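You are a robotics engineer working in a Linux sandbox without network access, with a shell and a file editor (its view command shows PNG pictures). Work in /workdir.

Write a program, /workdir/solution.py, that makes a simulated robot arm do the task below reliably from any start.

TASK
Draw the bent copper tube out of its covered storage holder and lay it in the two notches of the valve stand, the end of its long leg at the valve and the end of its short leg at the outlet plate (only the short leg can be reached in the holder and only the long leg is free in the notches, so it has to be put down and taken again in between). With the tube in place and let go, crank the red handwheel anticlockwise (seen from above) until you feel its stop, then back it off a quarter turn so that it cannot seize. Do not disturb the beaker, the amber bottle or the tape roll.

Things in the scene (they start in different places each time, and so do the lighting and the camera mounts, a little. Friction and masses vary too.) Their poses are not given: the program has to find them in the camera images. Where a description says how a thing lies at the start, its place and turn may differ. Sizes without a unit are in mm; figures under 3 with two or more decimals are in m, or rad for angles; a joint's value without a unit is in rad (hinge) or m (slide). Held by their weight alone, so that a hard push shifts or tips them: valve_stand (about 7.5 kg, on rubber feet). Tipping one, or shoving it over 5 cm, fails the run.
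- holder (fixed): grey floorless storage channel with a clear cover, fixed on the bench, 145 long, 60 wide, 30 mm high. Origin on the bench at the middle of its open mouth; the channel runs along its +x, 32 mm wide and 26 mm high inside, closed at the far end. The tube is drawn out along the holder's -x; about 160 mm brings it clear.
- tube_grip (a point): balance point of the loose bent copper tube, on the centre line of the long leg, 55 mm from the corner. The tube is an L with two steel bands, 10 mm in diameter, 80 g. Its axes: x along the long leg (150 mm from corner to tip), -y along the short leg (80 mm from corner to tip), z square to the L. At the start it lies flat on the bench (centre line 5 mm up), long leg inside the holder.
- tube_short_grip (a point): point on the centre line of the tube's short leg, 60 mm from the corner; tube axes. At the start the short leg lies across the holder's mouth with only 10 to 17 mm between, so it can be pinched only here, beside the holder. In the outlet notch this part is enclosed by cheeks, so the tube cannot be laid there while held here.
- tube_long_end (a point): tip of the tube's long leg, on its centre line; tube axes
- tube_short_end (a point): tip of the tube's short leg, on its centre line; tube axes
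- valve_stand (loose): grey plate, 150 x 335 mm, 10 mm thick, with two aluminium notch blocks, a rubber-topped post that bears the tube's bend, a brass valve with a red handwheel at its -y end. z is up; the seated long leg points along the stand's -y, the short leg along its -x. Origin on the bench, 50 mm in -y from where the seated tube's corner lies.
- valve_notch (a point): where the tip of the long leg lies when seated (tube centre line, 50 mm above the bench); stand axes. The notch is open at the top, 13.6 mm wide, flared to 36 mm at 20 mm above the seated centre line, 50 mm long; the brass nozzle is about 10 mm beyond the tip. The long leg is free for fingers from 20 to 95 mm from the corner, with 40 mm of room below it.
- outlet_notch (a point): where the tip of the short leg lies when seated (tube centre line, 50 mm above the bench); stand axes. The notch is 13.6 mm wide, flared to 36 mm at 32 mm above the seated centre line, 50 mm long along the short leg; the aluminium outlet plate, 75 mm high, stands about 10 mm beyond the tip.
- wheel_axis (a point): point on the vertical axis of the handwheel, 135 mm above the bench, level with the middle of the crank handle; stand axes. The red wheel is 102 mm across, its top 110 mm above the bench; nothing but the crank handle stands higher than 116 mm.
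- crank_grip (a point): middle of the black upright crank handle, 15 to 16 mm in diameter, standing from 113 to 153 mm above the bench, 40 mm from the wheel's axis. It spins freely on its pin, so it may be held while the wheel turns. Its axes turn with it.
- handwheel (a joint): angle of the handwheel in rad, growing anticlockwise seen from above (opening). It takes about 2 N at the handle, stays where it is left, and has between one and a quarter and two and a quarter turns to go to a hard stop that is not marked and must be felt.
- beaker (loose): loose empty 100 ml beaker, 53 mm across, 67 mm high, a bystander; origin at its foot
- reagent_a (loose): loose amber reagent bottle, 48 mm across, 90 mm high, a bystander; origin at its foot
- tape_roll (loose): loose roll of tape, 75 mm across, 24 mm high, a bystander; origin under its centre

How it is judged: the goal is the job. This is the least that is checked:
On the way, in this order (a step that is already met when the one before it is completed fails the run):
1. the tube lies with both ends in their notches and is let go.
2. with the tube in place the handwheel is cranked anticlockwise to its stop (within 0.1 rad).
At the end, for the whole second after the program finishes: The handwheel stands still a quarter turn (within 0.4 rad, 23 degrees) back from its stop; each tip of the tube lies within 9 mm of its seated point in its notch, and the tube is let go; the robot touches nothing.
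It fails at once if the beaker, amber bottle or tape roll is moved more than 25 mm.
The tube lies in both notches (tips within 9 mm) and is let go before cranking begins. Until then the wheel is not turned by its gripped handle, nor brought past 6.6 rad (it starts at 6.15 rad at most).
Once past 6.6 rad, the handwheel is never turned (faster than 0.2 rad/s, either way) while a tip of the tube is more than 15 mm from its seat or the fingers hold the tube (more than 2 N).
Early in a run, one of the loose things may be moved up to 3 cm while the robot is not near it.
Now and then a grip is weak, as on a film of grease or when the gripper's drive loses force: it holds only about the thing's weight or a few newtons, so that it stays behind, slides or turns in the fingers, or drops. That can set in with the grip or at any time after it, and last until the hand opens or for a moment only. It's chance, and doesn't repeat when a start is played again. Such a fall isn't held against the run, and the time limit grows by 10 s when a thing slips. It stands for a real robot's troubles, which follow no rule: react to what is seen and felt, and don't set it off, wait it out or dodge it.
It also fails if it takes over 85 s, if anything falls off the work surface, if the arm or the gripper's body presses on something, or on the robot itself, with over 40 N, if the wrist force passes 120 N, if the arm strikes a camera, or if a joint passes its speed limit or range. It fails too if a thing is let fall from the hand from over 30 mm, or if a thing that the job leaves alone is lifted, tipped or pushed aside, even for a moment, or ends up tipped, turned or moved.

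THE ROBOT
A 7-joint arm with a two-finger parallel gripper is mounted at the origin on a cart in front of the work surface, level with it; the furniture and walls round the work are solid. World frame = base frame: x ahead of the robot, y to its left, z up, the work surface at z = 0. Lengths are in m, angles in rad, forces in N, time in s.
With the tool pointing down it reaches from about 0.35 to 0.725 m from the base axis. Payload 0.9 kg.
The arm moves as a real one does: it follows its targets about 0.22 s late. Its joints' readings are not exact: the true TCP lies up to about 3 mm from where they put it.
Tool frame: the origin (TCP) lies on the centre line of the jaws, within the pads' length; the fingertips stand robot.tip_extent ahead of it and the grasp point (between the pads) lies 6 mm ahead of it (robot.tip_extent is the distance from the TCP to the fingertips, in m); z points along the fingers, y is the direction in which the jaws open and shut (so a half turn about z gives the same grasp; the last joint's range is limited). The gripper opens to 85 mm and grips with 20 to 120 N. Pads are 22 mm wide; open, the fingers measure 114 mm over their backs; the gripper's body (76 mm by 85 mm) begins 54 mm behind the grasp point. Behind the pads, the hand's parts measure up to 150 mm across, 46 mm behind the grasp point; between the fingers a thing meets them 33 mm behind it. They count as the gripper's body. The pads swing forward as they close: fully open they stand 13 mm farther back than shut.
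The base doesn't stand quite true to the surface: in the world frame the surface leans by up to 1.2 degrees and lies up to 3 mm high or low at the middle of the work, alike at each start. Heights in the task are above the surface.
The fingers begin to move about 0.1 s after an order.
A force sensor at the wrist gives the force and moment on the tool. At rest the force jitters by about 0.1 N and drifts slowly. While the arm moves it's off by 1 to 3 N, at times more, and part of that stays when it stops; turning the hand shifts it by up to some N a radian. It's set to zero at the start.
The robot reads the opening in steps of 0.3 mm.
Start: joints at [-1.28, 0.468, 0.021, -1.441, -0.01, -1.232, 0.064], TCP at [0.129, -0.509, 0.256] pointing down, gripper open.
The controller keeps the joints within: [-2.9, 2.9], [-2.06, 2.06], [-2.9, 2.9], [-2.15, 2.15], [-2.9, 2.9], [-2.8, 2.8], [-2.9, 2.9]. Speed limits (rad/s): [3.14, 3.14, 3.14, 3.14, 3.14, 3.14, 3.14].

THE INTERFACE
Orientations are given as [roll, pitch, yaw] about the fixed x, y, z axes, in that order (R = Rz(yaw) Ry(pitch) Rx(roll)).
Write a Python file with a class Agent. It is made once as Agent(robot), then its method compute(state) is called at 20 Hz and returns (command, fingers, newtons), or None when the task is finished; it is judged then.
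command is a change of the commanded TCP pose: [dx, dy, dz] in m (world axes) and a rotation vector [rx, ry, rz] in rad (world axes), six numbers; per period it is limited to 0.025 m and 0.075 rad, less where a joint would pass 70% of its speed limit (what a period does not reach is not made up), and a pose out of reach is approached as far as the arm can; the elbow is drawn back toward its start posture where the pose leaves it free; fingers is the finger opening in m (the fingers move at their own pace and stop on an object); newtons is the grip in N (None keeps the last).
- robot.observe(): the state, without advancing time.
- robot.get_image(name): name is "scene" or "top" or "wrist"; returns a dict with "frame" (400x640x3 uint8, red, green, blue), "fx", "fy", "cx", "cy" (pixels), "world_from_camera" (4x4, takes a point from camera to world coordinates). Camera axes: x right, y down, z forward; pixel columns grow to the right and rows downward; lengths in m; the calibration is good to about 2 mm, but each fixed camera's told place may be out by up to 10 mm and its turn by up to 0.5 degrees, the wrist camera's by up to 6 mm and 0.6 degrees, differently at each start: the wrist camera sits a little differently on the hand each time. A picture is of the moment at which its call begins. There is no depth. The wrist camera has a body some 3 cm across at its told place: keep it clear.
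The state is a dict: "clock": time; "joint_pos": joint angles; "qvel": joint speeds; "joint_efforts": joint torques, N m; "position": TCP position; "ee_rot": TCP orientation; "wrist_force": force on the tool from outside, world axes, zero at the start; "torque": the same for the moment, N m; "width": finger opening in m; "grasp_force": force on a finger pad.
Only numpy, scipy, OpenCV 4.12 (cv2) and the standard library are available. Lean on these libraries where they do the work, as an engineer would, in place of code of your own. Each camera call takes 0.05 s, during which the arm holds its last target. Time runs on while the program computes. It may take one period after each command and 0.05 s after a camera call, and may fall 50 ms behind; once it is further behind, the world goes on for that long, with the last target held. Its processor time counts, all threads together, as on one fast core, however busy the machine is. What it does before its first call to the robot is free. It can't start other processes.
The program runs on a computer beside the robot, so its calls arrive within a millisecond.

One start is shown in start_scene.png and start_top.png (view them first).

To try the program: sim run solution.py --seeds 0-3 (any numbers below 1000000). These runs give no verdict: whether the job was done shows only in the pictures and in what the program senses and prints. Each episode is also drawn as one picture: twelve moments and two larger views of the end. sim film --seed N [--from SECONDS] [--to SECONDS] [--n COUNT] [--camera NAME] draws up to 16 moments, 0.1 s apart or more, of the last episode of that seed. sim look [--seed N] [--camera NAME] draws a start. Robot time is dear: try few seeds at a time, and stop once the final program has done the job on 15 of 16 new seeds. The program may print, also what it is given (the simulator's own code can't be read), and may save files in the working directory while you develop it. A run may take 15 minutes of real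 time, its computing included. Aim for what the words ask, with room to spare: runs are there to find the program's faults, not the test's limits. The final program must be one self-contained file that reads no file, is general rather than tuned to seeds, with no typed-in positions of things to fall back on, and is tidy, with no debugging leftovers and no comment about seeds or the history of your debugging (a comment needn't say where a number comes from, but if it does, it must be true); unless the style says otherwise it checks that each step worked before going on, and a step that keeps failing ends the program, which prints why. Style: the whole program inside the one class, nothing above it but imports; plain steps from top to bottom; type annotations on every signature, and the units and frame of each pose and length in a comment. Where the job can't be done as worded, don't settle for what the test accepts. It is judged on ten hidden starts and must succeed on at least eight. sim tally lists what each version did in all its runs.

View /workdir/start_scene.png

View /workdir/start_top.png

```bash
cd /workdir; ls -la; sim --help; sim run --help; sim look --help; sim film --help; nproc; python3 -c "import cv2,scipy,numpy;print(cv2.__version__,scipy.__version__,numpy.__version__)"; pip list 2>/dev/null
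```

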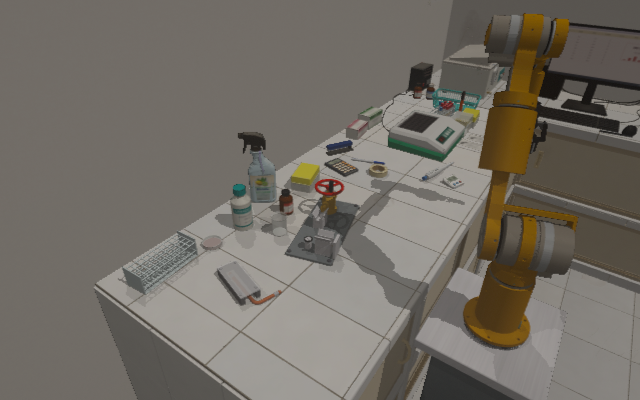

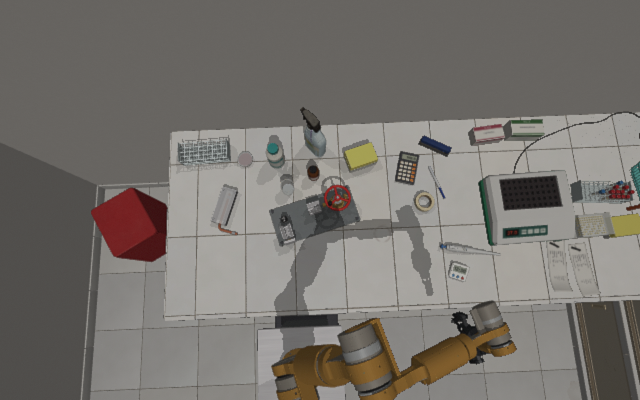

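```text
total 560
drwxr-xr-x  3 agent agent   4096 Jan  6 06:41 .
drwxr-xr-x 23 root  root    4096 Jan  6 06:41 ..
drwxr-xr-x  2 agent agent   4096 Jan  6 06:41 pics
-rw-r--r--  1 agent agent 281409 Jan  1  1970 start_scene.png
-rw-r--r--  1 agent agent 276847 Jan  1  1970 start_top.png
usage: sim [-h] {run,look,film,tally} ...

positional arguments:
  {run,look,film,tally}

options:
  -h, --help            show this help message and exit
usage: sim run [-h] [--seeds SEEDS] [--film] program

positional arguments:
  program

options:
  -h, --help     show this help message and exit
  --seeds SEEDS
  --film
usage: sim look [-h] [--seed SEED] [--camera CAMERA]

options:
  -h, --help       show this help message and exit
  --seed SEED
  --camera CAMERA
usage: sim film [-h] [--seed SEED] [--from START] [--to STOP] [--n N]
                [--camera CAMERA]

options:
  -h, --help       show this help message and exit
  --seed SEED
  --from START
  --to STOP
  --n N
  --camera CAMERA
4
4.12.0 1.16.1 2.3.5
```

```bash
cd /workdir; sim look --seed 1 --camera wrist; for s in 1 2 3 4 5 6; do sim look --seed $s --camera top; done; ls pics; sim tally
```

```text
picture: /workdir/pics/look_1.png
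picture: /workdir/pics/look_2.png
picture: /workdir/pics/look_3.png
picture: /workdir/pics/look_4.png
picture: /workdir/pics/look_5.png
picture: /workdir/pics/look_6.png
picture: /workdir/pics/look_7.png
look_1.png
look_2.png
look_3.png
look_4.png
look_5.png
look_6.png
look_7.png
no runs yet
```

```bash
cd /workdir; python3 -c "
import cv2,numpy as np
ims=[cv2.imread(f'pics/look_{i}.png') for i in range(1,8)]
print([i.shape for i in ims])
c=[cv2.resize(i[90:330,150:490],None,fx=2,fy=2,interpolation=cv2.INTER_CUBIC) for i in ims[1:]]
cv2.imwrite('m.png',np.vstack([np.hstack(c[0:2]),np.hstack(c[2:4]),np.hstack(c[4:6])]))"
```

View /workdir/m.png

View /workdir/pics/look_1.png

```text
[(400, 640, 3), (400, 640, 3), (400, 640, 3), (400, 640, 3), (400, 640, 3), (400, 640, 3), (400, 640, 3)]
```

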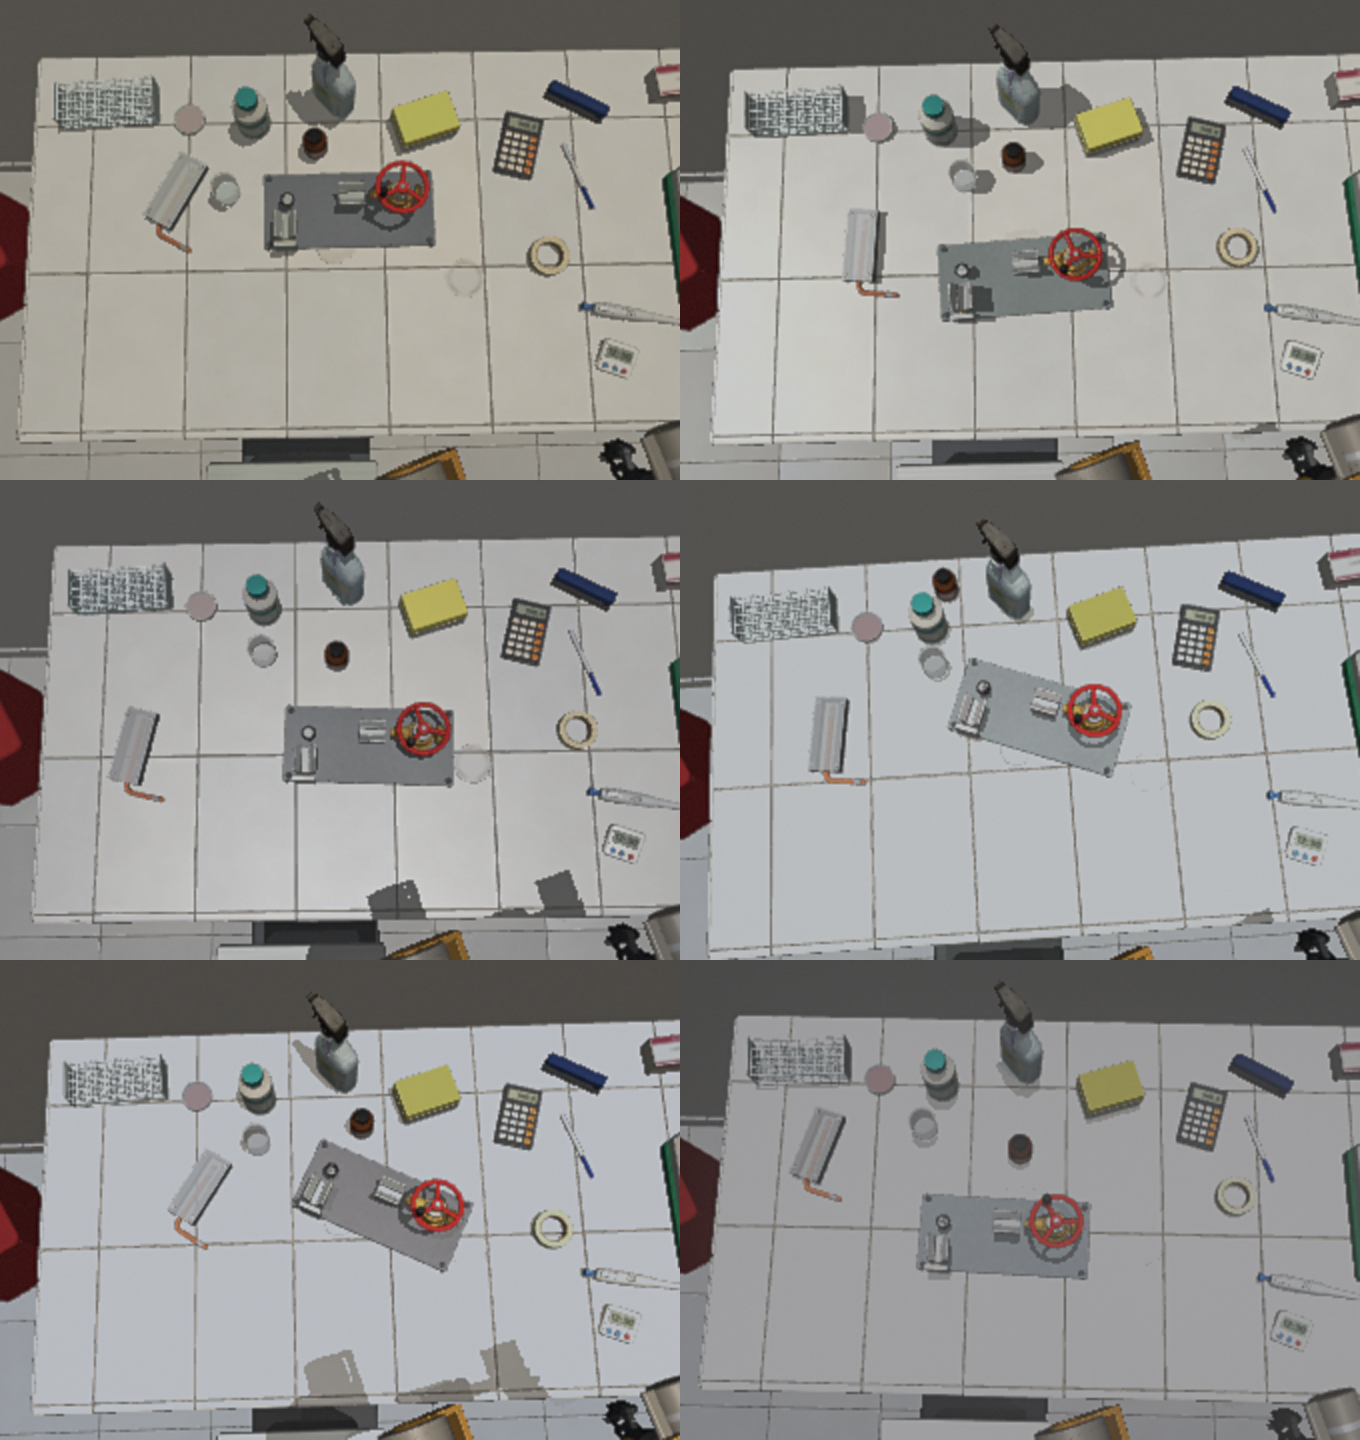

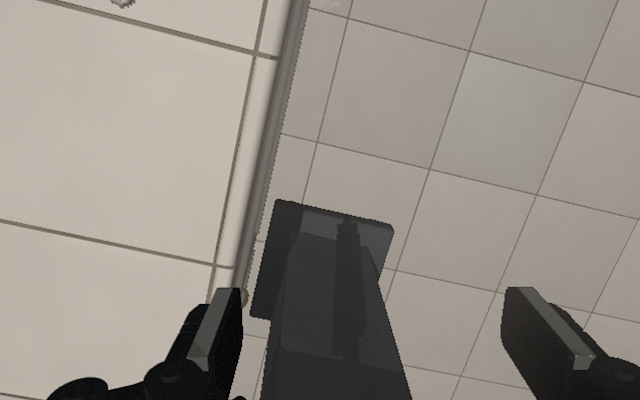

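```bash
cd /workdir; mkdir -p d; cat > probe0.py <<'E'
import numpy as np, cv2, pickle
class Agent:
    def __init__(s, robot):
        s.r=robot
        np.set_printoptions(precision=4,suppress=True)
        print([a for a in dir(robot) if not a.startswith('_')], robot.tip_extent)
    def compute(s, st):
        print(st)
        out={}
        for n in ('scene','top','wrist'):
            im=s.r.get_image(n); out[n]=im
            print(n,{k:v for k,v in im.items() if k!='frame'})
        return None
E
sim run probe0.py --seeds 1
```

```text
seed 1: ran (1.45 s)
  peaks (forces smoothed over 0.04 s; joint_speed as a share of its limit): {'wrist_N': 0.12, 'joint_speed': 0.0}
  printed:
    ['PlanningError', 'get_image', 'observe', 'tip_extent'] 0.025
    {'clock': 0.0, 'joint_pos': array([-1.2796,  0.4691,  0.0206, -1.4421, -0.0097, -1.232 ,  0.0644]), 'qvel': array([-0.0025, -0.0001,  0.0032,  0.0078,  0.0013,  0.0024,  0.0015]), 'joint_efforts': array([ -0.4238, -27.9275,  -1.1207,  10.5262,  -0.5092,  -0.025 ,
             0.0092]), 'position': array([ 0.1293, -0.5085,  0.2557]), 'ee_rot': array([-3.1415,  0.0014, -1.3219]), 'wrist_force': array([0., 0., 0.]), 'torque': array([ 0.0031, -0.007 ,  0.0021]), 'grasp_force': 0.0, 'width': 0.08544}
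    scene {'fx': 412.01868239057467, 'fy': 412.01868239057467, 'cx': 319.27286600949566, 'cy': 196.3928739333932, 'world_from_camera': array([[-0.8234, -0.2979,  0.4829, -0.0351],
           [-0.5671,  0.4608, -0.6827,  0.8536],
           [-0.0192, -0.836 , -0.5484,  0.8295],
           [ 0.    ,  0.    ,  0.    ,  1.    ]])}
    top {'fx': 381.3690767753501, 'fy': 381.3690767753501, 'cx': 318.4915422655185, 'cy': 203.44975772979342, 'world_from_camera': array([[-0.0189, -0.9789,  0.2035,  0.2808],
           [-0.9998,  0.0175, -0.0086, -0.0679],
           [ 0.0049, -0.2037, -0.979 ,  1.4673],
           [ 0.    ,  0.    ,  0.    ,  1.    ]])}
    wrist {'fx': 447.94687423666556, 'fy': 447.94687423666556, 'cx': 319.91099866701785, 'cy': 196.162451300349, 'world_from_camera': array([[-0.9691, -0.2348, -0.075 ,  0.1692],
           [-0.2465,  0.9221,  0.2982, -0.5808],
           [-0.0009,  0.3075, -0.9516,  0.3725],
           [ 0.    ,  0.    ,  0.    ,  1.    ]])}
1 run
```

```bash
cd /workdir; cat > probe1.py <<'E'
import numpy as np, cv2, pickle
from scipy.spatial.transform import Rotation as Rot
class Agent:
    def __init__(s, robot):
        s.r=robot; s.g=s.run(); s.log=[]; s.ims=[]; s.w=0.085
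        np.set_printoptions(precision=4,suppress=True)
    def compute(s, st):
        s.st=st
        if not s.log:
            s.p=np.array(st['position']); s.R=Rot.from_euler('xyz',st['ee_rot']); s.yaw=st['ee_rot'][2]
        s.log.append((dict(st),s.p.copy(),s.yaw))
        c=next(s.g,None)
        if c is None:
            pickle.dump((s.log,s.ims),open('d/probe1.pkl','wb')); return None
        return c,s.w,40
    def step(s,p,yaw):
        R=Rot.from_euler('xyz',[np.pi,0,yaw])
        c=np.r_[p-s.p,(R*s.R.inv()).as_rotvec()]
        s.p=np.array(p);s.R=R;s.yaw=yaw
        return c
    def move(s,p,yaw,v=0.3,wait=10):
        p0=s.p.copy();y0=s.yaw;p=np.array(p,float)
        T=max(np.linalg.norm(p-p0)/v,abs(yaw-y0)/0.9,0.5); n=int(T*20)+1
        for i in range(1,n+1):
            u=(1-np.cos(np.pi*i/n))/2
            yield s.step(p0+(p-p0)*u,y0+(yaw-y0)*u)
        for i in range(wait): yield np.zeros(6)
    def snap(s,tag,cam='wrist'):
        im=s.r.get_image(cam); s.ims.append((tag,im,dict(s.r.observe())))
        cv2.imwrite(f'd/p1_{tag}.png',im['frame'][...,::-1])
        print(tag,s.st['clock'],s.st['position']-s.p,s.st['wrist_force'],s.st['joint_pos'])
    def touch(s):
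        f0=s.st['wrist_force'].copy()
        while s.st['wrist_force'][2]-f0[2]<5 and s.p[2]>0.0:
            yield s.step(s.p-[0,0,0.0004],s.yaw)
        for i in range(12):
            yield np.zeros(6)
        print('touch',s.st['position'],s.p,s.st['wrist_force']-f0)
    def run(s):
        s.snap('top','top'); s.snap('scene','scene'); s.snap('start')
        im=s.ims[0][1]
        def bp(u,v,z):
            T=im['world_from_camera'];d=T[:3,:3]@[(u-im['cx'])/im['fx'],(v-im['cy'])/im['fy'],1]
            return T[:3,3]+d*(z-T[2,3])/d[2]
        tube=bp(150+165/2,90+238/2,0.005); wheel=bp(150+402/2,90+187/2,0.11); post=bp(150+287/2,90+200/2,0.045)
        print(tube,wheel,post)
        yield from s.move([0.42,-0.2,0.28],0,wait=0)
        yield from s.move([wheel[0]-0.03,wheel[1],0.27],1.57); s.snap('wheel')
        m=(wheel+post)/2
        yield from s.move([m[0],m[1],0.27],1.57); s.snap('stand90')
        yield from s.move([m[0]-0.03,m[1],0.27],0); s.snap('stand0')
        yield from s.move([m[0]-0.03,m[1],0.21],0); s.snap('stand0low')
        yield from s.move([post[0],post[1]-0.05,0.19],1.57); s.snap('post')
        yield from s.move([tube[0],tube[1]-0.04,0.19],1.0); s.snap('tube')
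        s.w=0.03
        yield from s.move([tube[0],tube[1]-0.04,0.10],1.0); s.snap('tubelow')
        yield from s.move([tube[0]+0.02,tube[1]-0.02,0.13],2.5); s.snap('tube150')
        s.w=0.0
        for q in ([0.38,0.33],[0.42,0.0]):
            yield from s.move([*q,0.10],1.57,wait=0)
            yield from s.move([*q,0.04],1.57); s.snap('shut%d'%(q[1]*100))
            yield from s.touch()
            yield from s.move([*q,0.10],1.57,wait=0)
E
sim run probe1.py --seeds 1
```

```text
seed 1: ran (29.25 s)
  peaks (forces smoothed over 0.04 s; joint_speed as a share of its limit): {'wrist_N': 23.49, 'joint_speed': 0.46}
  printed:
    top 0.0 [0. 0. 0.] [0. 0. 0.] [-1.2796  0.4691  0.0206 -1.4421 -0.0097 -1.232   0.0644]
    scene 0.0 [0. 0. 0.] [0. 0. 0.] [-1.2796  0.4691  0.0206 -1.4421 -0.0097 -1.232   0.0644]
    start 0.0 [0. 0. 0.] [0. 0. 0.] [-1.2796  0.4691  0.0206 -1.4421 -0.0097 -1.232   0.0644]
    [0.5687 0.2549 0.005 ] [ 0.6358 -0.2008  0.11  ] [0.6309 0.0144 0.045 ]
    wheel 3.9 [-0.0003 -0.0006  0.0008] [-2.0367  3.6394 -0.1887] [-0.4996  0.6793  0.4638 -1.0482 -0.286  -1.4723 -1.6682]
    stand90 5.0 [-0.0001 -0.0014  0.0006] [-1.8089  2.7628  0.4204] [-0.2717  0.6919  0.3584 -1.0118 -0.2256 -1.4721 -1.5355]
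    stand0 7.3 [0.0003 0.001  0.0004] [ 0.4429  1.8162 -0.2491] [-0.0967  0.6648 -0.0152 -1.0657  0.0104 -1.4102 -0.1117]
    stand0low 8.4 [ 0.0002 -0.0003  0.0013] [0.8931 2.2513 0.4474] [-0.1114  0.6938  0.0103 -1.1873 -0.0069 -1.2582 -0.1007]
    post 10.7 [-0.     -0.0006  0.0005] [-1.5262  3.2679  0.4526] [-0.1663  0.721   0.2969 -1.1962 -0.2037 -1.2525 -1.4449]
    tube 12.15 [ 0.0003 -0.0013  0.0006] [-0.5727  3.222  -0.0485] [ 0.3478  0.6875  0.1085 -1.2558 -0.0732 -1.2007 -0.5418]
    tubelow 13.25 [ 0.0004 -0.0001  0.0016] [-0.4291  3.5535  0.4019] [ 0.3634  0.7864  0.081  -1.3533 -0.0672 -1.0021 -0.5418]
    tube150 15.5 [-0.0002 -0.0005  0.0002] [-2.4321  1.8453 -0.1566] [ 0.2473  0.7792  0.3298 -1.2785 -0.2534 -1.1254 -1.901 ]
    shut33 17.65 [ 0.0002 -0.0001  0.0013] [-1.806   3.0967  0.0122] [ 0.7962  0.7223 -0.0354 -1.7465  0.0383 -0.6714 -0.8301]
    touch [0.3801 0.3297 0.0183] [0.38  0.33  0.016] [-3.6438 -2.7148 17.6244]
    shut0 24.05 [ 0.0002 -0.0004  0.0012] [-1.6749  3.3008  0.0153] [ 0.1177  0.6193 -0.0684 -2.0028  0.0823 -0.5211 -1.5789]
    touch [ 0.4201 -0.0003  0.0206] [0.42   0.     0.0184] [-3.2495  1.953  23.2429]
seed 1 drawn, picture: /workdir/pics/film_2_1.png
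1 run
```

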